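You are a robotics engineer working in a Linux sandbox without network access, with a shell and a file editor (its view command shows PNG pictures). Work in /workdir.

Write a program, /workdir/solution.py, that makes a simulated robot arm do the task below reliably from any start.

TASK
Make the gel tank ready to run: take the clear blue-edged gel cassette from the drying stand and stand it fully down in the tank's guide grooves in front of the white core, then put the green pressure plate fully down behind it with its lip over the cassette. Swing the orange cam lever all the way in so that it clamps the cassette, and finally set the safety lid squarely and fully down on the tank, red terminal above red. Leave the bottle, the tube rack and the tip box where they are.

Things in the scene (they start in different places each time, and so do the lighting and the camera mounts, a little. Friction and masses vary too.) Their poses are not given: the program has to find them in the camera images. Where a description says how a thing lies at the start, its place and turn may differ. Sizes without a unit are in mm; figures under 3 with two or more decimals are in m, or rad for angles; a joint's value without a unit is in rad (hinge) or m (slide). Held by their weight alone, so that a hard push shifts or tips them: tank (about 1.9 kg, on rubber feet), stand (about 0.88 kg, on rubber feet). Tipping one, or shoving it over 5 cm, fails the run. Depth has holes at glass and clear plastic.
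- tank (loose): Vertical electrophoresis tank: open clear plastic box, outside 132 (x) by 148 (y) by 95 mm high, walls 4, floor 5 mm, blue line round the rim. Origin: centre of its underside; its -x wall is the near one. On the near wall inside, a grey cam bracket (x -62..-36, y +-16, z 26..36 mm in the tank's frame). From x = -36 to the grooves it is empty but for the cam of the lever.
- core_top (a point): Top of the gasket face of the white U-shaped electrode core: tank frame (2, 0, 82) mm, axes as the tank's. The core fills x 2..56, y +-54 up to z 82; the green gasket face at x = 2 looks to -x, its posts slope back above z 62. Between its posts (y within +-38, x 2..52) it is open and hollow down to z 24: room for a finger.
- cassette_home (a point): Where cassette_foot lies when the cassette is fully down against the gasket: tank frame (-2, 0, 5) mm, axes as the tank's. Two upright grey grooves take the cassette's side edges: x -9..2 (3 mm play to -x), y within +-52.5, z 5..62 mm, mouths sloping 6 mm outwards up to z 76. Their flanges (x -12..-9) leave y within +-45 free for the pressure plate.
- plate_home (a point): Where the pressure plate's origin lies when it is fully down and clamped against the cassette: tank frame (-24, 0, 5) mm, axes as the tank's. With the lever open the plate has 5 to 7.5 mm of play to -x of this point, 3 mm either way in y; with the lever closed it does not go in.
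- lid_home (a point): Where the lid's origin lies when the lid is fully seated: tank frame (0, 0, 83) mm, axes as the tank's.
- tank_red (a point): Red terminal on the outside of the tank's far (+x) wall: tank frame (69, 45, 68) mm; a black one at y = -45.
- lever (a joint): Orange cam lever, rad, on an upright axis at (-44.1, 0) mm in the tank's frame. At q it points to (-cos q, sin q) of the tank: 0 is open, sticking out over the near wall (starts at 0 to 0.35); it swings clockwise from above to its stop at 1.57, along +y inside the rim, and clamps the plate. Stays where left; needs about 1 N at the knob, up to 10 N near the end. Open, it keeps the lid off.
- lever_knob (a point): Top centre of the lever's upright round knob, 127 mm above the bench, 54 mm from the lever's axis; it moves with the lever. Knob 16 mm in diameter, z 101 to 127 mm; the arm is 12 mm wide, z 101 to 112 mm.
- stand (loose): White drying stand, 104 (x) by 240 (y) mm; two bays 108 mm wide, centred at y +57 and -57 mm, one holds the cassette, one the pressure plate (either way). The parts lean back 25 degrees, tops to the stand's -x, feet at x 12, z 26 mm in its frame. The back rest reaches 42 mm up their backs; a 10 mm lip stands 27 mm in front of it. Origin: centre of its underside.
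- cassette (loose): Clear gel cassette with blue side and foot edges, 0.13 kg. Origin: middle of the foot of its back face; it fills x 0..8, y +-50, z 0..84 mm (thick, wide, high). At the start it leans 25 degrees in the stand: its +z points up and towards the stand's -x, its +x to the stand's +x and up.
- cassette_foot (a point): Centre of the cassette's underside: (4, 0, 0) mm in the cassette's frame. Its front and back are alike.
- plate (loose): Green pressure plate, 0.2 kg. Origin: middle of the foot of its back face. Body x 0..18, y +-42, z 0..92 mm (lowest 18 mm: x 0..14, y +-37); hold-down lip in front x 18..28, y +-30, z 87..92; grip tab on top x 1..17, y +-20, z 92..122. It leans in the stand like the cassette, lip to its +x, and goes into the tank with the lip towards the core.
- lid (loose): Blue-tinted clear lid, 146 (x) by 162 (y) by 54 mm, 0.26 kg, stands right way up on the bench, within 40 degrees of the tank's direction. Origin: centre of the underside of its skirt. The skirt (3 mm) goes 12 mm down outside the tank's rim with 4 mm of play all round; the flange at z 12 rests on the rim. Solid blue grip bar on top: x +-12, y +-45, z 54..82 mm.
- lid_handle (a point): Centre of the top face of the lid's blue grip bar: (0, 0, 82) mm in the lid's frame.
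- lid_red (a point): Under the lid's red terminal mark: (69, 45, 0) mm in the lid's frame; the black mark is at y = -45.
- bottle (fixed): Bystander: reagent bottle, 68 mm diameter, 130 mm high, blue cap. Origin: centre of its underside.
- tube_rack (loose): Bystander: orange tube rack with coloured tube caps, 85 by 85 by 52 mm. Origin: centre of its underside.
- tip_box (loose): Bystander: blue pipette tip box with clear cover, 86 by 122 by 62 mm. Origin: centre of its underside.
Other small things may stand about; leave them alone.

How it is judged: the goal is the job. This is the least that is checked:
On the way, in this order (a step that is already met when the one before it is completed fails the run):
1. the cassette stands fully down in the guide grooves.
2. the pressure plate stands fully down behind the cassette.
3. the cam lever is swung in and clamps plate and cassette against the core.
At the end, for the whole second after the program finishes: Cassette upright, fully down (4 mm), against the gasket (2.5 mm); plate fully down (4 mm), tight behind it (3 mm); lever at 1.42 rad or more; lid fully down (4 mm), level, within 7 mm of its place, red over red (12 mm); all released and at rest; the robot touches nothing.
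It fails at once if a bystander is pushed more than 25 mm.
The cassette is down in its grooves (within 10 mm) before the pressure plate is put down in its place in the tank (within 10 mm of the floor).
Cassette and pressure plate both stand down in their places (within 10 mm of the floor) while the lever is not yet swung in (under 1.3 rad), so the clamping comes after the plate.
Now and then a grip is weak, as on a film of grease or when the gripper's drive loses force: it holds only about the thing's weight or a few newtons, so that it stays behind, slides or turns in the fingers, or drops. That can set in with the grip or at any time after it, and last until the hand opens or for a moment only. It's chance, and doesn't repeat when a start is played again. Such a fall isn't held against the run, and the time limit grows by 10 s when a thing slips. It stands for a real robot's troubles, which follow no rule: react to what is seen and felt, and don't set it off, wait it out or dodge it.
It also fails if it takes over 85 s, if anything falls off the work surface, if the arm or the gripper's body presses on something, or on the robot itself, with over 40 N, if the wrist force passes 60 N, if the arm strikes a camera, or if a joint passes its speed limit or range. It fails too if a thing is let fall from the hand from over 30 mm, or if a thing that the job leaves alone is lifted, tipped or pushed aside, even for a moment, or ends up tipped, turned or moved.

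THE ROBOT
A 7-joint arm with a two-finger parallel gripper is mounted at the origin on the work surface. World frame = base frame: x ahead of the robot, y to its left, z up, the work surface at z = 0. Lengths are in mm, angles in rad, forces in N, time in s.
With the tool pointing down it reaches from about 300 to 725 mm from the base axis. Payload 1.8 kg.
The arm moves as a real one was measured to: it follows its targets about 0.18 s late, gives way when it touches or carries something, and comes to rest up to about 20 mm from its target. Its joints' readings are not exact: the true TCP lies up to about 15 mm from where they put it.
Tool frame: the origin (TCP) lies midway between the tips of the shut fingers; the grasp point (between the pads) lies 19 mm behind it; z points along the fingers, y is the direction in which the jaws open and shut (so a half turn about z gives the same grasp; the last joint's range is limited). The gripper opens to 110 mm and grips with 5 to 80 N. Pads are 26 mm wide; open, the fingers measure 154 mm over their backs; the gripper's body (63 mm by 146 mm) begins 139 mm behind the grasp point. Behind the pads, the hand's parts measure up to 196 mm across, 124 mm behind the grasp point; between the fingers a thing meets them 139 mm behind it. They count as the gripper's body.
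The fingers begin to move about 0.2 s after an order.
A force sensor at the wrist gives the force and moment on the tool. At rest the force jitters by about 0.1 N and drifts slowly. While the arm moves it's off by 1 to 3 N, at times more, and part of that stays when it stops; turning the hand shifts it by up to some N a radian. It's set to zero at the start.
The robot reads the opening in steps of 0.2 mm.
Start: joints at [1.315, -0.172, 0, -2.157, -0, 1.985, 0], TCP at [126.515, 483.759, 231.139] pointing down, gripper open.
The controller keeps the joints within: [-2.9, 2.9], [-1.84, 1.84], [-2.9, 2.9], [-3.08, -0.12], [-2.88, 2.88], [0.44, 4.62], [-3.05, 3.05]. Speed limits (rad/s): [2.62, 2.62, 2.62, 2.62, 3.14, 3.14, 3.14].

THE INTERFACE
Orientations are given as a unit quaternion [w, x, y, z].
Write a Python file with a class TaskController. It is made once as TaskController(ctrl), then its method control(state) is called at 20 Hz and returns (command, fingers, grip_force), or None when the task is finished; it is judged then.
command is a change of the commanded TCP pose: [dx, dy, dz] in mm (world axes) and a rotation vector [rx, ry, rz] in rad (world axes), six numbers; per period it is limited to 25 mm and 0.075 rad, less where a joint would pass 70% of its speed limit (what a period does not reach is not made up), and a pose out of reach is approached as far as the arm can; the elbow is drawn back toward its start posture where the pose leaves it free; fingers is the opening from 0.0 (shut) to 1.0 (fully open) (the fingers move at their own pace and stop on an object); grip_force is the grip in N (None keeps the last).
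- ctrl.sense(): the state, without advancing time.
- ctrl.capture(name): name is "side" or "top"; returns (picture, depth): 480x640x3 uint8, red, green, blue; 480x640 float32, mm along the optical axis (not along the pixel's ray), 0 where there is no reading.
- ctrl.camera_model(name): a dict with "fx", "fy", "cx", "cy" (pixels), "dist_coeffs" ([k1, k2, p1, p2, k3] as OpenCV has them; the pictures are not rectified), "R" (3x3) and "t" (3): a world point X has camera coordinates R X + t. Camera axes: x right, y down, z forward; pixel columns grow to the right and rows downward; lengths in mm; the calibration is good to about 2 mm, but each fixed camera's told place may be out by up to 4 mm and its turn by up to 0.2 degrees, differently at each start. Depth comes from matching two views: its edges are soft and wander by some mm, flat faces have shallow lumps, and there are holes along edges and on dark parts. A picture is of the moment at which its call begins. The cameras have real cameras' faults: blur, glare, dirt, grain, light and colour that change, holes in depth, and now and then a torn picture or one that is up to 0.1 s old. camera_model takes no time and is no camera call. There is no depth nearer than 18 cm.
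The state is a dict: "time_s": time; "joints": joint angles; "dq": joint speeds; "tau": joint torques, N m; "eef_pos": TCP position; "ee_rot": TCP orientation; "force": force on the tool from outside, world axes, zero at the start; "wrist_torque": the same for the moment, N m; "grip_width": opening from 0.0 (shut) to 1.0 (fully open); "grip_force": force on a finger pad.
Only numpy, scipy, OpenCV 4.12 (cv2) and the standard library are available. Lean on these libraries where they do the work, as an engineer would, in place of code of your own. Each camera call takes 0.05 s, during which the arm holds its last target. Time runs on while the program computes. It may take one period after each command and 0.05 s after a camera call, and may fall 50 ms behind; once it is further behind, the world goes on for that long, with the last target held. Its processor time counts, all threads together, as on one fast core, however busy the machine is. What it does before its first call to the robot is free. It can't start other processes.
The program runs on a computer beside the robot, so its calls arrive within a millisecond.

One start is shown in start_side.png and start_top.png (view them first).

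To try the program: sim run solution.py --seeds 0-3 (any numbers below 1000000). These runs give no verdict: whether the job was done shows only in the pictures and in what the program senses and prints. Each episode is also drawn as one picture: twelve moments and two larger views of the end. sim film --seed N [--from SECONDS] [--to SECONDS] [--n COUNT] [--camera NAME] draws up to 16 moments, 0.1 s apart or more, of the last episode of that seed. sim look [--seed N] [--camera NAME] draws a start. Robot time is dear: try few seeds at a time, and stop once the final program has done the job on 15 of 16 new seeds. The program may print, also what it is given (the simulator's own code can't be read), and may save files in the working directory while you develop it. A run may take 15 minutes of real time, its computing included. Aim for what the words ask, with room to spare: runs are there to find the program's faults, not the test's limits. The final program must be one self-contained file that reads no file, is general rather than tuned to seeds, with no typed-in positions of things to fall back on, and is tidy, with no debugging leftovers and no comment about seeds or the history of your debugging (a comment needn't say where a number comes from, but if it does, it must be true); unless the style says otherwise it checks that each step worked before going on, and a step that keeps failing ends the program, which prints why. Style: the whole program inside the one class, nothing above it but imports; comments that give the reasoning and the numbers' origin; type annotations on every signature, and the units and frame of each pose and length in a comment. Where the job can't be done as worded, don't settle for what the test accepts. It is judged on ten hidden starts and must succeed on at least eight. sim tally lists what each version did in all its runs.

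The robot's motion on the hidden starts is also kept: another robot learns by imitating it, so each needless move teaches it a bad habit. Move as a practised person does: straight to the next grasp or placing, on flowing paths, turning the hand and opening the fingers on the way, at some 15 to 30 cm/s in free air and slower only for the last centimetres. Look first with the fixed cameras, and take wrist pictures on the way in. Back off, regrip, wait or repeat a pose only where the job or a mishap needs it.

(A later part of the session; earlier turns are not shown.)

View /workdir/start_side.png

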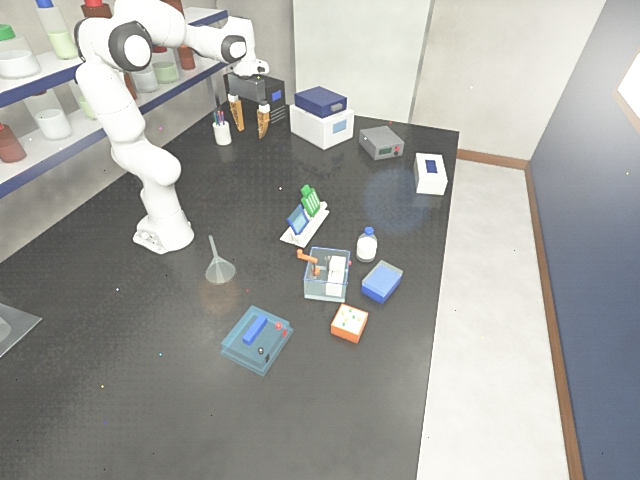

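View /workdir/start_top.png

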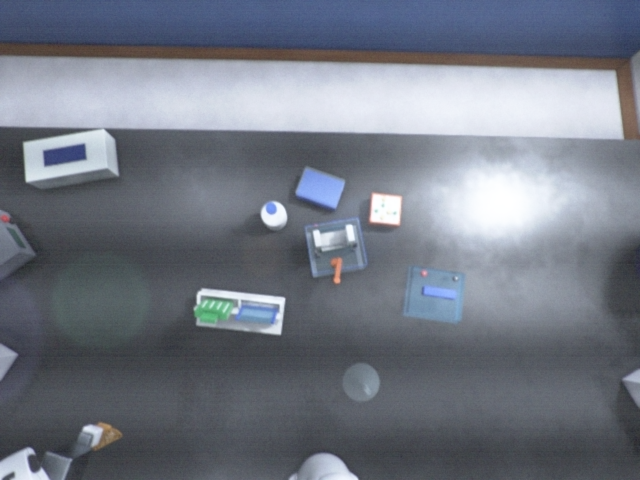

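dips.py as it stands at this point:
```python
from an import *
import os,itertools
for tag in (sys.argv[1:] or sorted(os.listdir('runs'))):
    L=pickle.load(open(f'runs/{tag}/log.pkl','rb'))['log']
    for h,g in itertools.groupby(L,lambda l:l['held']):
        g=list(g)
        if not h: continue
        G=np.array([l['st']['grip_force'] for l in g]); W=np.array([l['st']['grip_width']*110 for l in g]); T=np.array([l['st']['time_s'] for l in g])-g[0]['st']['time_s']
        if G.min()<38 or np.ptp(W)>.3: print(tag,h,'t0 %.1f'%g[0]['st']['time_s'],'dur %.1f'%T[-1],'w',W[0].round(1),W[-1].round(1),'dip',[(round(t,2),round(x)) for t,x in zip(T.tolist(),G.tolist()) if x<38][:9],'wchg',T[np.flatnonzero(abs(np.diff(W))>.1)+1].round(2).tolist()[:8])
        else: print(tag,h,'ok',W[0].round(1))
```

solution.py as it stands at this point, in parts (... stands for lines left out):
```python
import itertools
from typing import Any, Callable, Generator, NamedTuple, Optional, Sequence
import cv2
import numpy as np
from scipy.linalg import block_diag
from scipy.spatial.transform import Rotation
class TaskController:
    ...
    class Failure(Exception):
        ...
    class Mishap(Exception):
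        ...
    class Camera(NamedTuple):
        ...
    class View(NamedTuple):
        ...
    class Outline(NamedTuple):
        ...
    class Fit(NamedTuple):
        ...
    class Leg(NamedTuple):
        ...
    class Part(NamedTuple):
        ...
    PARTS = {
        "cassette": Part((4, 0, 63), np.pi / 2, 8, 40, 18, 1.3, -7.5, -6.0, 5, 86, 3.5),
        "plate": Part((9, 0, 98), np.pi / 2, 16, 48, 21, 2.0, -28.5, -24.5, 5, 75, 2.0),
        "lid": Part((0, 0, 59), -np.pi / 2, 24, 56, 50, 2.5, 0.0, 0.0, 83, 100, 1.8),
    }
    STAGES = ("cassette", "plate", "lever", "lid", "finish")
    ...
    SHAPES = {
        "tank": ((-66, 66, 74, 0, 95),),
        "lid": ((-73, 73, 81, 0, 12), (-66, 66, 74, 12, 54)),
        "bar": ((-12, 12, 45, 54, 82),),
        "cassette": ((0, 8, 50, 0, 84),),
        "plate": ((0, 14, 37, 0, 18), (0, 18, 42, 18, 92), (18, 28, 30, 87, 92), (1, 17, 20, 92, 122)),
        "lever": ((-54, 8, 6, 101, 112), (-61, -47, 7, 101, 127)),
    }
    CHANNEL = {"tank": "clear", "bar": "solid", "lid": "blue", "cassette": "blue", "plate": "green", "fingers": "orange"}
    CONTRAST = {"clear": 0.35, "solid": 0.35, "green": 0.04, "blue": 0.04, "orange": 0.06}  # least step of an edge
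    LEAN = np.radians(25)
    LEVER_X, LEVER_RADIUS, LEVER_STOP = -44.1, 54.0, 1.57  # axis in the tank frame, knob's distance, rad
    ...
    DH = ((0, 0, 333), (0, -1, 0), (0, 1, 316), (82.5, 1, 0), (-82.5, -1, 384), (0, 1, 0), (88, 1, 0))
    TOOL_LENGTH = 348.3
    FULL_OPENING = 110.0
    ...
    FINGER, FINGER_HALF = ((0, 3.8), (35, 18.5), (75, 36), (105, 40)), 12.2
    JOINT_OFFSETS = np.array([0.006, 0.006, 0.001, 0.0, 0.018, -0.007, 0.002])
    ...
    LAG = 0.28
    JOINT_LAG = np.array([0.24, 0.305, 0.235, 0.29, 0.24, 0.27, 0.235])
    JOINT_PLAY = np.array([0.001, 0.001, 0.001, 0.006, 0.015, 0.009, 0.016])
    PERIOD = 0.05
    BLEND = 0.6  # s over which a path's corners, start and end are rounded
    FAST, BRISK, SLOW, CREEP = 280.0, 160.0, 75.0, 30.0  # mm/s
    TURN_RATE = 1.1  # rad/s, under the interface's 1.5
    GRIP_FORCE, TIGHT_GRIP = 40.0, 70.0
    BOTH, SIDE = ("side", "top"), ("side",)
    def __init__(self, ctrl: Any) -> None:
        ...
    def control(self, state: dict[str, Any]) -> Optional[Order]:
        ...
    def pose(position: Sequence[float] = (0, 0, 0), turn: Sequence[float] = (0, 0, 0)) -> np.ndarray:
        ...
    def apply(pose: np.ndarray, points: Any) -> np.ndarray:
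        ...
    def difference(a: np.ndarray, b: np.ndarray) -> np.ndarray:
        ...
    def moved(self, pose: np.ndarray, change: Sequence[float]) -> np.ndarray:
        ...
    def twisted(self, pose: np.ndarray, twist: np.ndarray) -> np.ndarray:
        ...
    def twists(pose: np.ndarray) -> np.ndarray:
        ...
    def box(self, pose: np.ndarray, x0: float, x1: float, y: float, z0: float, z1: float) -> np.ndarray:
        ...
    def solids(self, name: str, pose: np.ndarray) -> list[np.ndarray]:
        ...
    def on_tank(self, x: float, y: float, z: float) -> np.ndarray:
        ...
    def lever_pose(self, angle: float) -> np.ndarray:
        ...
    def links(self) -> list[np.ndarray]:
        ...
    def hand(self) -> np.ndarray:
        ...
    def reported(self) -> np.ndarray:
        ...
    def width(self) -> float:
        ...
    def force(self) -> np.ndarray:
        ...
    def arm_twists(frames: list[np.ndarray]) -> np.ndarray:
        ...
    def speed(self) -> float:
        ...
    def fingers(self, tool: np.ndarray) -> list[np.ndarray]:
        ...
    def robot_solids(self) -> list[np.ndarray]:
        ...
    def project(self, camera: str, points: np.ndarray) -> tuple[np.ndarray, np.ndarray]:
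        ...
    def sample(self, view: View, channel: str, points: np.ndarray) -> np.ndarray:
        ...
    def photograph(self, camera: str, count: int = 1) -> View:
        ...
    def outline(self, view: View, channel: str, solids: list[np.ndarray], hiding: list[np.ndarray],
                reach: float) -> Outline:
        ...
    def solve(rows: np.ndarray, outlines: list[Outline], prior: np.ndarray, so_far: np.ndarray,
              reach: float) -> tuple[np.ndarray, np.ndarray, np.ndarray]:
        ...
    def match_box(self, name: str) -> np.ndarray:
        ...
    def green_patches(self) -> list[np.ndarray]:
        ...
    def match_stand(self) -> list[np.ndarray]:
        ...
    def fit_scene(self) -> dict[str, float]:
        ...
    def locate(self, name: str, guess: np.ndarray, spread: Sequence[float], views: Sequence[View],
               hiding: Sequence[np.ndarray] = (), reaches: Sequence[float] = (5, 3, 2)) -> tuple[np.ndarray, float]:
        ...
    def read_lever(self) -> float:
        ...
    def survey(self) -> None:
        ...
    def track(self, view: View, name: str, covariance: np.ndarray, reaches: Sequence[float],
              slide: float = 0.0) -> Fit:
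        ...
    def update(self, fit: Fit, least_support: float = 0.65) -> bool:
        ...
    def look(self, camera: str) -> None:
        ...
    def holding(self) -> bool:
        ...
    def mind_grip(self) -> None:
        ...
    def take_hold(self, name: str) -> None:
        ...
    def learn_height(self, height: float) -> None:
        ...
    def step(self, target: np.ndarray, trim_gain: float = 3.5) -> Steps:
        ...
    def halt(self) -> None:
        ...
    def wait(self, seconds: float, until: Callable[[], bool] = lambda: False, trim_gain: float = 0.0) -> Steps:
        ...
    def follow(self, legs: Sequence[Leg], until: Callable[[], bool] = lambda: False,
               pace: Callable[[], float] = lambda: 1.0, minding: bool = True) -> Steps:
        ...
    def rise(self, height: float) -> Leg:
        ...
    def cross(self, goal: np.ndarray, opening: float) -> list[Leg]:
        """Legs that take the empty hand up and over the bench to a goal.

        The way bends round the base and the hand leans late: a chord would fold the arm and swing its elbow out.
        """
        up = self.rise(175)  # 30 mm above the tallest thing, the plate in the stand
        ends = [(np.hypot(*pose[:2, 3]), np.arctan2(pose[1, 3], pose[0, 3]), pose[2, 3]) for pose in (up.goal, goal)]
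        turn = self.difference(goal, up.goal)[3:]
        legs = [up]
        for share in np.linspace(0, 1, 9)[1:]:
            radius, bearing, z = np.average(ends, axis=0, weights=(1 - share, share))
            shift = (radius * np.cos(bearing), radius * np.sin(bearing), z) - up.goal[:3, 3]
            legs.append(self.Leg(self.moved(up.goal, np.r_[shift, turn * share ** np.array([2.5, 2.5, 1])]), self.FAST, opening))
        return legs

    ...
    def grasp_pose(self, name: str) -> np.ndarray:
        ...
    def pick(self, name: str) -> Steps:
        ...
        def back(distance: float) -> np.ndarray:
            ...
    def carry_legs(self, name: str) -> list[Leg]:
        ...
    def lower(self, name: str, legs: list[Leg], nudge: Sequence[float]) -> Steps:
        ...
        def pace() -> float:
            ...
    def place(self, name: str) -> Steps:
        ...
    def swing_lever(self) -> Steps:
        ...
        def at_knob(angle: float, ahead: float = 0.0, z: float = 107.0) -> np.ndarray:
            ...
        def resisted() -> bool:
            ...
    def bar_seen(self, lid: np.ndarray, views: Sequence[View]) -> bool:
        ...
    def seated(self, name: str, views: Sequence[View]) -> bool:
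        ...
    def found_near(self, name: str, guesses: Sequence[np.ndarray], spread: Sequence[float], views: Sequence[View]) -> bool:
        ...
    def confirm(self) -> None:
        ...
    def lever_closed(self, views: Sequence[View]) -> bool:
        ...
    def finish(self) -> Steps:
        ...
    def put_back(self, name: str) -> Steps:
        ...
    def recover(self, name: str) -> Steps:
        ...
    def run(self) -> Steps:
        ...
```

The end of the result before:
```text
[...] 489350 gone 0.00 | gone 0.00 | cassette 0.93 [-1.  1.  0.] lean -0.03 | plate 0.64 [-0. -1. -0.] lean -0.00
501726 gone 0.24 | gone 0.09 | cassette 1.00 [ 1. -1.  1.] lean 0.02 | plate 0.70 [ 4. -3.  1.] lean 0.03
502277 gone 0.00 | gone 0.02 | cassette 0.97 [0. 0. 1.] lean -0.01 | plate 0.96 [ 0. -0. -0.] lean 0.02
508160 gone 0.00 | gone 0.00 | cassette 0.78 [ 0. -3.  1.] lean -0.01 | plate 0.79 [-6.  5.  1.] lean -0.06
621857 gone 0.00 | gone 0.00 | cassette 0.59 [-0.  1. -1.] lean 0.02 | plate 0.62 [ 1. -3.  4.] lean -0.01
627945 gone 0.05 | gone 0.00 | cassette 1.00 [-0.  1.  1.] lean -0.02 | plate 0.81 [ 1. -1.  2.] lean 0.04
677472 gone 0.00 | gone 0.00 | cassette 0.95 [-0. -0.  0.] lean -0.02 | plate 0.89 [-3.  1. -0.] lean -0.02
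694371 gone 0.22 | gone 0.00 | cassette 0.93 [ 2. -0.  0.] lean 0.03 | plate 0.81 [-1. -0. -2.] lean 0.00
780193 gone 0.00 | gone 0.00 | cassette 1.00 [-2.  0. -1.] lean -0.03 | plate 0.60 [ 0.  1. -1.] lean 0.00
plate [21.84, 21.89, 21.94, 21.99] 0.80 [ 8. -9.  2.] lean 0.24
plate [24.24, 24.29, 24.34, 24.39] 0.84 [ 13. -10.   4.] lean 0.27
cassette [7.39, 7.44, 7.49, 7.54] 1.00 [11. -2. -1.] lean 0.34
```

```bash
cd /workdir && (cat solution.py devtail.py; sed "s/COND/(s.held=='cassette' and up>1.5) or (s.held=='plate' and d<40 and T[2,3]<55) or (s.held=='lid' and d<45)/" inj.py) > dev.py; sim run dev.py --seeds 13 | grep -v -e drawn -e printed; cp pics/$(ls -t pics | head -1) c.png
```

View /workdir/c.png

```text
seed 13: ran (39.0 s, 0.2 s of it while the program computed)
  peaks (forces smoothed over 0.04 s; joint_speed as a share of its limit): {'wrist_N': 9.98, 'joint_speed': 0.38}
    INJECT cassette 6.04
    Mishap: the grip on the cassette is weak.
    Mishap: the grip on the cassette is weak.
      15.0 cassette True [ 0.3 -0.5 -2.3 -0.1 -0.1 -0. ] [-1.7 -0.9 10.4] [-0.25  0.69 -0.01]
    SEATED cassette 0.67 [ 0.45 -1.24  0.29  0.   -0.   -0.  ]
    INJECT plate 23.59
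    The plate is slipping; gripping harder.
      24.1 plate True [ 2.  -0.6 16.  -0.1 -0.2 -0. ] [-3.5 -0.7 15.4] [-0.12  1.24  0.  ]
    SEATED plate 1.0 [-0.74  1.39  1.59 -0.02 -0.    0.  ]
      29.8 lever 1.57 [-3.4  1.2 -0.2]
    LEVER 1.61 TANK 0.84 0.9
    INJECT lid 35.39
    The lid is slipping; gripping harder.
    Mishap: the lid has slipped out of the fingers.
    FOUND 0.13 [-7.42  7.35  0.    0.    0.   -0.02]
    SEATED lid 0.94 [-1.95 -2.3  -1.37  0.    0.    0.01]
    The tank is ready to run.
    tag 677472 t=37.6 [ 6. 10.  0.  0. 20. -6. -1.] [-2.1  2.5  1.5]
1 run
```

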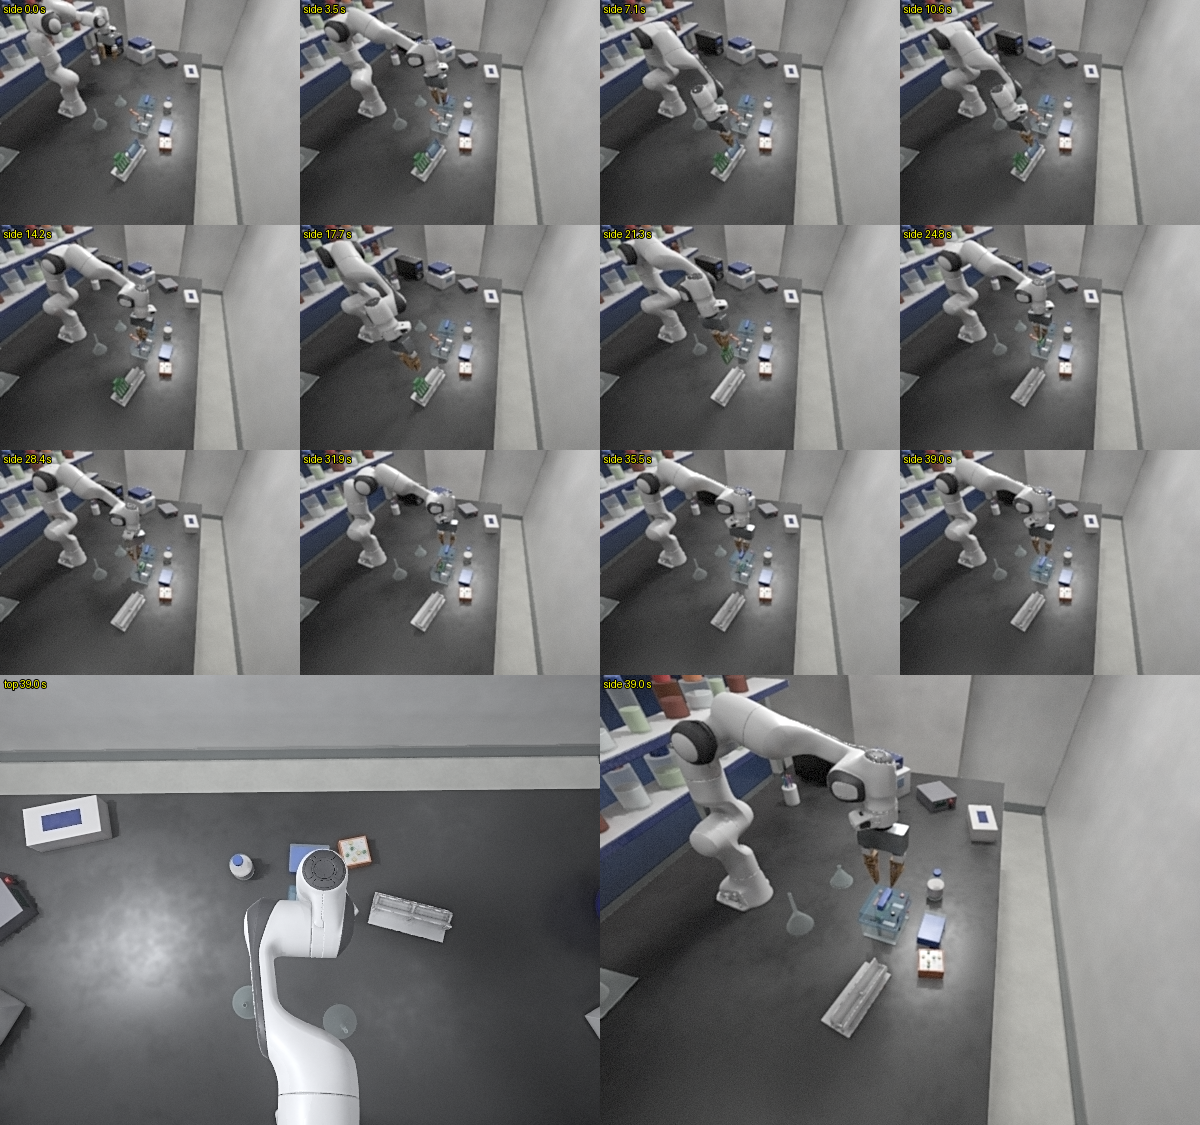

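```bash
cd /workdir && python3 dips.py | grep -v ok | cut -c1-230; python3 - <<'E'
import re
s=open('solution.py').read()
s=re.sub(r' *print\("(SEATED|FOUND|LEVER)".*\n','',s)
open('solution.py','w').write(s)
E
grep -n print solution.py; awk 'length>125{print FILENAME":"FNR": "length}' solution.py; python3 -m pyflakes solution.py; sed -n '/the stages/,$p' solution.py
```

```text
292120 lid t0 31.4 dur 0.8 w 21.7 23.1 dip [(0.2, 17), (0.25, 10), (0.3, 9), (0.35, 9), (0.4, 9), (0.45, 9), (0.5, 9), (0.55, 9), (0.6, 9)] wchg [0.2, 0.25]
455181 lid t0 28.0 dur 0.8 w 21.7 22.6 dip [(0.2, 19), (0.25, 15), (0.3, 15), (0.35, 15), (0.4, 15), (0.45, 15), (0.5, 15), (0.55, 15), (0.6, 15)] wchg [0.2, 0.25]
471324 plate t0 13.4 dur 4.8 w 13.7 13.2 dip [] wchg [0.2]
501726 plate t0 14.5 dur 0.8 w 13.7 14.7 dip [(0.2, 18), (0.25, 15), (0.3, 14), (0.35, 14), (0.4, 14), (0.45, 14), (0.5, 14), (0.55, 14), (0.6, 14)] wchg [0.2, 0.25]
501726 plate t0 16.7 dur 0.8 w 13.4 15.2 dip [(0.2, 15), (0.25, 10), (0.3, 10), (0.35, 10), (0.4, 10), (0.45, 10), (0.5, 10), (0.55, 10), (0.6, 10)] wchg [0.2, 0.25]
621857 plate t0 13.3 dur 4.8 w 13.7 12.9 dip [(2.75, 22)] wchg [2.7, 2.75, 2.8]
627945 cassette t0 4.0 dur 2.1 w 5.7 0.5 dip [(0.9, 0), (0.95, 0), (1.0, 0), (1.05, 0), (1.1, 0), (1.15, 0), (1.2, 0), (1.25, 0), (1.3, 0)] wchg [0.9, 0.95, 1.0, 1.05, 1.1, 1.15, 1.2, 1.25]
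627945 plate t0 18.5 dur 2.0 w 13.9 0.5 dip [(0.85, 0), (0.9, 0), (0.95, 0), (1.0, 0), (1.05, 0), (1.1, 0), (1.15, 0), (1.2, 0), (1.25, 0)] wchg [0.85, 0.9, 0.95, 1.0, 1.05, 1.1, 1.15, 1.2]
627945 lid t0 41.4 dur 2.1 w 21.7 20.9 dip [(1.85, 0), (1.9, 0), (1.95, 0), (2.0, 0), (2.05, 0), (2.1, 0)] wchg [1.85, 1.9, 1.95, 2.0, 2.1]
677472 cassette t0 6.0 dur 0.9 w 6.0 6.0 dip [(0.25, 0), (0.3, 0), (0.35, 0), (0.4, 0), (0.45, 34)] wchg [0.25, 0.3, 0.35, 0.4, 0.45, 0.5]
677472 cassette t0 8.2 dur 0.8 w 6.0 6.2 dip [(0.2, 30), (0.25, 28), (0.3, 28), (0.35, 28), (0.4, 28), (0.45, 28), (0.5, 28), (0.55, 28), (0.6, 28)] wchg [0.25]
677472 plate t0 19.3 dur 4.8 w 13.7 12.9 dip [(4.55, 0), (4.6, 0), (4.65, 0), (4.7, 0), (4.75, 11)] wchg [4.55, 4.6, 4.65, 4.7, 4.75]
677472 lid t0 33.1 dur 2.8 w 21.2 20.9 dip [(2.55, 0), (2.6, 0), (2.65, 0), (2.75, 0), (2.8, 0)] wchg [2.55, 2.6, 2.65, 2.75, 2.8]
156:            print(f"Stopped: {failure}")
558:                print(f"The {name} is slipping; gripping harder.")
786:            print(f"The {name} has caught {height - part.seat_z:.0f} mm above its seat.")
948:                print(f"Mishap: {reason}.")
952:        print("The tank is ready to run.")
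solution.py:697: 129
solution.py:838: 126
    # ---------------------------------------------------------------- the stages

    def grasp_pose(self, name: str) -> np.ndarray:
        """The TCP in the thing's frame, pointing down it."""
        part = self.PARTS[name]
        return self.pose(part.grasp, (0, 0, part.yaw)) @ self.pose(turn=(np.pi, 0, 0))

    def pick(self, name: str) -> Steps:
        """Comes down along the thing's own upright, looking at the fingers on the way in, and grips it."""
        part = self.PARTS[name]
        grasp = self.things[name] @ self.grasp_pose(name)

        def back(distance: float) -> np.ndarray:
            return grasp @ self.pose((0, 0, -distance))

        legs = [self.Leg(grasp, self.SLOW, feel=True)]
        away = self.apply(np.linalg.inv(grasp), self.target[:3, 3])  # the TCP, seen from the grasp
        if np.linalg.norm(away) > 30:
            legs = [self.Leg(back(70), self.BRISK, part.wide), self.Leg(back(28), self.SLOW, looks=self.BOTH)] + legs
        if np.linalg.norm(away[:2]) > 40:
            legs = self.cross(back(max(85.0, (180 - grasp[2, 3]) / -grasp[2, 2])), part.wide) + legs
        if (yield from self.follow(legs, lambda: self.force() @ grasp[:3, 2] < -8)):
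            self.halt()
            raise self.Mishap(name, f"a finger has landed on the {name}")
        self.confirm()
        self.opening, self.grip_force = 0.0, self.GRIP_FORCE
        yield from self.wait(0.25, trim_gain=3.5)  # the arm arrives while the fingers start
        yield from self.wait(0.5, lambda: self.state["grip_force"] > 0.9 * self.GRIP_FORCE)
        if abs(self.width() - part.width) > 5.5:  # a firm grip reads about 2.3 mm short
            raise self.Mishap(name, f"the fingers have missed the {name}")
        self.take_hold(name)

    def carry_legs(self, name: str) -> list[Leg]:
        """Draws the thing out along its own upright and takes it to 143 mm, 16 mm above knob and tab, over its place."""
        start = self.target @ self.in_hand
        free = start @ self.pose((0, 0, 25))  # past the stand's 10 mm lip
        above = self.on_tank(self.PARTS[name].entry_x, 0, 143)
        height = 150.0
        if name == "cassette" and (self.things["plate"] - start)[:2, 3] @ (above - start)[:2, 3] > 0:
            height = 170.0  # the way leads over the plate
        return [self.Leg(free, 100), self.Leg(self.moved(free, (0, 0, 30)), 120, looks=self.BOTH),
                self.Leg(self.moved(free, (0, 0, max(30.0, height - free[2, 3]))), self.BRISK), self.Leg(above, self.FAST)]

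    def lower(self, name: str, legs: list[Leg], nudge: Sequence[float]) -> Steps:
        """After the given legs, lowers the thing until it meets 6 N; the nudge is (x, y) in the tank frame."""
        part = self.PARTS[name]
        entry, seat = np.array([(part.entry_x, 0), (part.seat_x, 0)]) + nudge
        to_tank = np.linalg.inv(self.things["tank"])

        def pace() -> float:
            # Lingers just above the tight fit for as long as the thing is not lined up with it.
            planned, actual = (to_tank @ tool @ self.in_hand for tool in (self.target, self.hand()))
            room = planned[2, 3] - part.gate_z
            miss = np.linalg.norm(actual[:2, 3] - entry)
            if room < -3 or np.linalg.norm(planned[:2, 3] - entry) > 40:
                return 1.0
            return float(np.clip(max(room / 20, 1 + part.aim - miss), 0.08, 1))

        down = [self.Leg(self.on_tank(*entry, 108), 60, looks=self.SIDE)] if legs[-1].goal[2, 3] > 115 else []
        if name == "plate":
            # Once its shoulders are past the cassette's top it moves over to the cassette, so that its
            # foot misses the cam, whose top is felt at z 56. Each gets more room than the 5 mm of play gives.
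            down += [self.Leg(self.on_tank(*entry, 72), self.SLOW, feel=True),
                     self.Leg(self.on_tank(*seat, 62), self.CREEP, feel=True)]
        down += [self.Leg(self.on_tank(*seat, part.seat_z + 9), self.SLOW, feel=True),
                 self.Leg(self.on_tank(*seat, part.seat_z - 14), self.CREEP, feel=True)]
        touched = yield from self.follow(legs + down, lambda: self.force()[2] > 6, pace)
        self.halt()
        return touched

    def place(self, name: str) -> Steps:
        """Seats the held thing and lets go. If it catches, it is lifted off and tried a little to one side."""
        part = self.PARTS[name]
        # A catch holds the lid 12 mm up and the others 40 mm or more.
        seated_below = part.seat_z + (6 if name == "lid" else 22)
        legs, nudge = self.carry_legs(name), (0.0, 0.0)
        for attempt in itertools.count():
            touched = yield from self.lower(name, legs, nudge)
            height = (self.hand() @ self.in_hand)[2, 3]
            if height < seated_below:
                break
            # Low down, the plate meets the cam behind it; what is met higher up (cassette, core) is in front.
            away = 2.5 if height < 64 else -2.5
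            nudges = ((away, 0), (0, 3.5), (0, -3.5), (-away, 0), (2 * away, 0), (0, 7), (0, -7))
            if attempt == len(nudges):
                raise self.Failure(f"the {name} keeps catching {height - part.seat_z:.0f} mm above its seat")
            print(f"The {name} has caught {height - part.seat_z:.0f} mm above its seat.")
            nudge = nudges[attempt]
            # Where three nudges have not helped, or it caught high up, it may have shifted: take it out and look.
            self.slipped = attempt == 3 or height > 80
            clear = 135 if self.slipped else part.gate_z + 8
            legs = [self.Leg(self.moved(self.target @ self.in_hand, (0, 0, clear - height - 2)), self.SLOW),
                    self.Leg(self.on_tank(part.entry_x + nudge[0], nudge[1], clear), 20)]
        if touched:
            self.learn_height(part.seat_z)
            self.halt()
        self.held, self.opening = None, part.loose
        yield from self.wait(0.8, lambda: self.width() > part.width + 2)

    def swing_lever(self) -> Steps:
        """Straddles the knob and pushes it round with one finger, so that the hand cannot fight the axis."""
        opening, lead = 30.0, 8.0  # mm; when the finger touches the 16 mm knob, the TCP leads it by this much

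        def at_knob(angle: float, ahead: float = 0.0, z: float = 107.0) -> np.ndarray:
            # At z 107 the tips are 10 mm above the plate's body and 20 mm down the knob.
            return self.lever_pose(angle) @ self.pose((-self.LEVER_RADIUS, ahead, z), (np.pi, 0, 0))

        above = at_knob(self.lever, z=142)  # 15 mm above the tab
        if np.linalg.norm((above - self.target)[:2, 3]) < 120:
            legs = [self.rise(142), self.Leg(above, self.BRISK, opening)]
        else:  # coming back for another try
            legs = self.cross(at_knob(self.lever, z=175), opening)
        yield from self.follow(legs + [self.Leg(at_knob(self.lever, z=130), 50, looks=self.SIDE),
                                       self.Leg(at_knob(self.lever), self.SLOW)])
        self.confirm()
        # The path runs 3 mm past the stop. About 11 N at the knob would begin to tip the tank.
        end = self.LEVER_STOP + 3 / self.LEVER_RADIUS
        arc = [self.Leg(at_knob(angle, lead), 90 if angle < 1.3 else 40, feel=True)
               for angle in np.linspace(self.lever, end, 14)[1:]]

        def resisted() -> bool:
            return np.linalg.norm(self.force()[:2]) > 10.5

        if not (yield from self.follow(arc, resisted)):
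            yield from self.wait(self.LAG + 0.1, resisted, 3.5)
        self.halt()
        knob = self.apply(np.linalg.inv(self.lever_pose(0)) @ self.target, (0, lead, 0))  # frame of the open lever
        self.lever = min(float(np.arctan2(knob[1], -knob[0])), self.LEVER_STOP)
        if self.lever < 1.45:
            raise self.Mishap("lever", f"the lever has stuck at {self.lever:.2f} rad")
        self.target = self.target @ self.pose((0, 4, 0))  # take the finger off the knob before rising

    def bar_seen(self, lid: np.ndarray, views: Sequence[View]) -> bool:
        """Whether the depth shows the solid bar where this pose of the lid puts it, to 15 mm.

        The outline alone is no proof of a lid, as the open tank's blue rim has much the same one.
        """
        points = self.apply(lid, [list(itertools.product((-5, 0, 5), np.linspace(-36, 36, 7), (82,)))])
        gaps = [self.sample(view, "depth", points) - self.apply(np.linalg.inv(self.cameras[view.camera].pose), points)[..., 2]
                for view in views]
        return any(np.mean(np.abs(gap) < 15) > 0.3 for gap in gaps)

    def seated(self, name: str, views: Sequence[View]) -> bool:
        """Whether the views show the thing in its place; deeper down the tank hides cassette and plate."""
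        part = self.PARTS[name]
        seat = self.on_tank(part.seat_x, 0, part.seat_z)
        hiding = self.solids("bar", seat) if name == "lid" else [self.box(seat, -1, 19, 52, -2, 45)]
        pose, support = self.locate(name, seat, (2, 2, 2, 0.02, 0.02, 0.02), views, hiding, (3, 2))
        # With one side of its skirt on the rim the lid tilts by about 12 / 150 = 0.08 rad.
        if name == "lid" and (pose[2, 2] < np.cos(0.055) or not self.bar_seen(pose, views)):
            return False
        return support > 0.4 and pose[2, 3] < part.seat_z + 5

    def found_near(self, name: str, guesses: Sequence[np.ndarray], spread: Sequence[float], views: Sequence[View]) -> bool:
        """Seeks a fallen thing near some guesses and notes where it rests; the spread is in its own axes."""
        pose, support = max((self.locate(name, guess, spread, views, reaches=(7, 5, 3, 2)) for guess in guesses),
                            key=lambda candidate: candidate[1])
        if support < 0.4 or name == "lid" and not self.bar_seen(pose, views):
            return False
        self.things[name] = pose
        return True

    def confirm(self) -> None:
        """Checks the last stage in the pictures taken since, and once more in new ones before it is called wrong."""
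        stage, self.unchecked = self.unchecked, None
        if stage is None:
            return
        cameras = self.SIDE if stage in ("plate", "lid") else self.BOTH  # the arm is still over the tank
        for second_look in (False, True):
            views = [self.photograph(camera, 2) if second_look else self.views[camera] for camera in cameras]
            if self.lever_closed(views) if stage == "lever" else self.seated(stage, views):
                return
        raise self.Mishap(stage, f"the pictures do not show the {stage} in its place")

    def lever_closed(self, views: Sequence[View]) -> bool:
        """Reads the lever's angle anew, and first the tank's pose, as the push may have shifted it."""
        tank, support = self.locate("tank", self.things["tank"], (4, 4, 0, 0, 0, 0.04), views)
        shift = self.solids("tank", tank)[0] - self.solids("tank", self.things["tank"])[0]
        if support > 0.7 and np.abs(shift).max() > 2:  # anything less is the fit's own scatter
            self.things["tank"] = tank
        self.lever = self.read_lever()
        return self.lever > 1.46

    def finish(self) -> Steps:
        yield from self.follow([self.rise(205)])  # 40 mm above the lid's bar
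        self.photograph("side")
        self.confirm()

    def put_back(self, name: str) -> Steps:
        """Sets the held thing down the way it came and lets go; returns whether it was held until then."""
        rest = self.things[name]
        lifted = (np.linalg.inv(rest) @ self.target @ self.in_hand)[2, 3]
        legs = [self.Leg(rest @ self.pose((0, 0, height)), self.SLOW, feel=True) for height in (min(lifted, 25), 0)]
        yield from self.follow(legs, lambda: self.force()[2] > 6 or not self.holding(), minding=False)
        if not self.holding():
            return False
        self.held, self.opening = None, self.PARTS[name].wide
        yield from self.wait(0.8, lambda: self.width() > self.PARTS[name].width + 15)
        return True

    def recover(self, name: str) -> Steps:
        """Gets ready to pick the thing again; returns whether it is in its place after all."""
        part, rest = self.PARTS[name], self.things[name]
        if self.holding() and (yield from self.put_back(name)):
            return False
        self.held, self.opening = None, max(self.opening, part.loose)
        yield from self.follow([self.Leg(self.target @ self.pose((0, 0, -45)), self.BRISK)])
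        views = [self.photograph(camera, 2) for camera in self.BOTH]
        if name == "lid":
            guesses, spread = [rest], (10, 10, 0, 0, 0, 0.15)
        else:  # fallen into its bay, it can skid to the lip and so pivot on the top of the 42 mm back rest
            guesses = [rest @ self.pose((0, 0, 42), (0, -lean, 0)) @ self.pose((0, 0, -42)) for lean in (0, 0.2, 0.4)]
            spread = (2, 8, 2, 0.005, 0.05, 0.02)
        if self.found_near(name, guesses, spread, views):
            return False
        if self.seated(name, views):
            return True
        if name == "lid":  # it may sit askew on the tank, or lie anywhere on the bench, hidden by the arm
            if self.found_near(name, [self.on_tank(0, 0, part.seat_z + 6)], (8, 8, 6, 0.1, 0.1, 0.1), views):
                return False
            yield from self.follow(self.cross(self.start, part.wide))
            views = [self.photograph(camera, 3) for camera in self.BOTH]
            if self.found_near(name, [self.match_box(name)], spread, views):
                return False
        raise self.Failure(f"the {name} is neither in its place nor where it can be picked up again")

    def run(self) -> Steps:
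        """The whole job. After a mishap it takes up the stage concerned again, three times at most."""
        self.survey()
        self.state = self.ctrl.sense()
        self.commanded = self.reported()
        self.halt()
        self.start = self.target
        index, mishaps = 0, []
        while index < len(self.STAGES):
            stage = self.STAGES[index]
            try:
                if stage in self.PARTS:
                    yield from self.pick(stage)
                    yield from self.place(stage)
                else:
                    yield from self.swing_lever() if stage == "lever" else self.finish()
                index, self.unchecked = index + 1, stage
            except self.Mishap as mishap:
                stage, reason = mishap.args
                mishaps.append(stage)
                if mishaps.count(stage) > 3:
                    raise self.Failure(f"{reason}, for the fourth time in this stage")
                print(f"Mishap: {reason}.")
                index = self.STAGES.index(stage)
                if stage in self.PARTS and (yield from self.recover(stage)):
                    index += 1
        print("The tank is ready to run.")
```

```bash
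cd /workdir && python3 - <<'E'
s=open('solution.py').read()
def rep(a,b):
    global s
    assert s.count(a)==1,a
    s=s.replace(a,b)
rep("""            legs.append(self.Leg(self.moved(up.goal, np.r_[shift, turn * share ** np.array([2.5, 2.5, 1])]), self.FAST, opening))
""","""            change = np.r_[shift, turn * share ** np.array([2.5, 2.5, 1])]
            legs.append(self.Leg(self.moved(up.goal, change), self.FAST, opening))
""")
rep("""        gaps = [self.sample(view, "depth", points) - self.apply(np.linalg.inv(self.cameras[view.camera].pose), points)[..., 2]
                for view in views]
        return any(np.mean(np.abs(gap) < 15) > 0.3 for gap in gaps)
""","""        for view in views:
            expected = self.apply(np.linalg.inv(self.cameras[view.camera].pose), points)[..., 2]
            if np.mean(np.abs(self.sample(view, "depth", points) - expected) < 15) > 0.3:
                return True
        return False
""")
rep("""    def finish(self) -> Steps:
""","""    def finish(self) -> Steps:
        \"\"\"Lifts the hand clear and checks the lid.\"\"\"
""")
rep("""            # Once its shoulders are past the cassette's top it moves over to the cassette, so that its
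            # foot misses the cam, whose top is felt at z 56. Each gets more room than the 5 mm of play gives.
""","""            # Once its shoulders are past the cassette's top it moves over to the cassette, so that its foot
            # misses the cam (top at z 56, found by touch). So each is passed with nearly all the 5 mm of play.
""")
rep("""            nudges = ((away, 0), (0, 3.5), (0, -3.5), (-away, 0), (2 * away, 0), (0, 7), (0, -7))
""","""            nudges = ((away, 0), (0, 3.5), (0, -3.5), (-away, 0), (2 * away, 0), (0, 7), (0, -7))  # tank frame
""")
rep("raise self.Failure(f\"{reason}, for the fourth time in this stage\")","raise self.Failure(f\"{reason}, the fourth mishap in this stage\")")
open('solution.py','w').write(s)
E
python3 - <<'E'
import ast
t=ast.parse(open('/workdir/solution.py').read())
print([type(n).__name__ for n in t.body])
for n in ast.walk(t):
    if isinstance(n,ast.FunctionDef) and (n.returns is None or any(a.annotation is None and a.arg!='self' for a in n.args.args)): print('untyped',n.name)
E
sim run solution.py --seeds 100-103
```

```text
['Import', 'ImportFrom', 'Import', 'Import', 'ImportFrom', 'ImportFrom', 'ClassDef']
seed 100: ran (2.54 s, 0.34 s of it while the program computed)
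  peaks (forces smoothed over 0.04 s; joint_speed as a share of its limit): {'wrist_N': 0.05, 'joint_speed': 0.0}
  printed:
    Stopped: the tank's model does not fit the pictures
seed 101: ran (36.39 s, 0.14 s of it while the program computed)
  peaks (forces smoothed over 0.04 s; joint_speed as a share of its limit): {'wrist_N': 7.79, 'joint_speed': 0.38}
  printed:
    The tank is ready to run.
seed 102: ran (36.39 s, 0.14 s of it while the program computed)
  peaks (forces smoothed over 0.04 s; joint_speed as a share of its limit): {'wrist_N': 9.27, 'joint_speed': 0.38}
  printed:
    The tank is ready to run.
seed 103: ran (35.05 s, 0.15 s of it while the program computed)
  peaks (forces smoothed over 0.04 s; joint_speed as a share of its limit): {'wrist_N': 8.44, 'joint_speed': 0.45}
  printed:
    The tank is ready to run.
seed 101 drawn, picture: /workdir/pics/film_51_101.png
seed 102 drawn, picture: /workdir/pics/film_51_102.png
seed 103 drawn, picture: /workdir/pics/film_51_103.png
4 run
```

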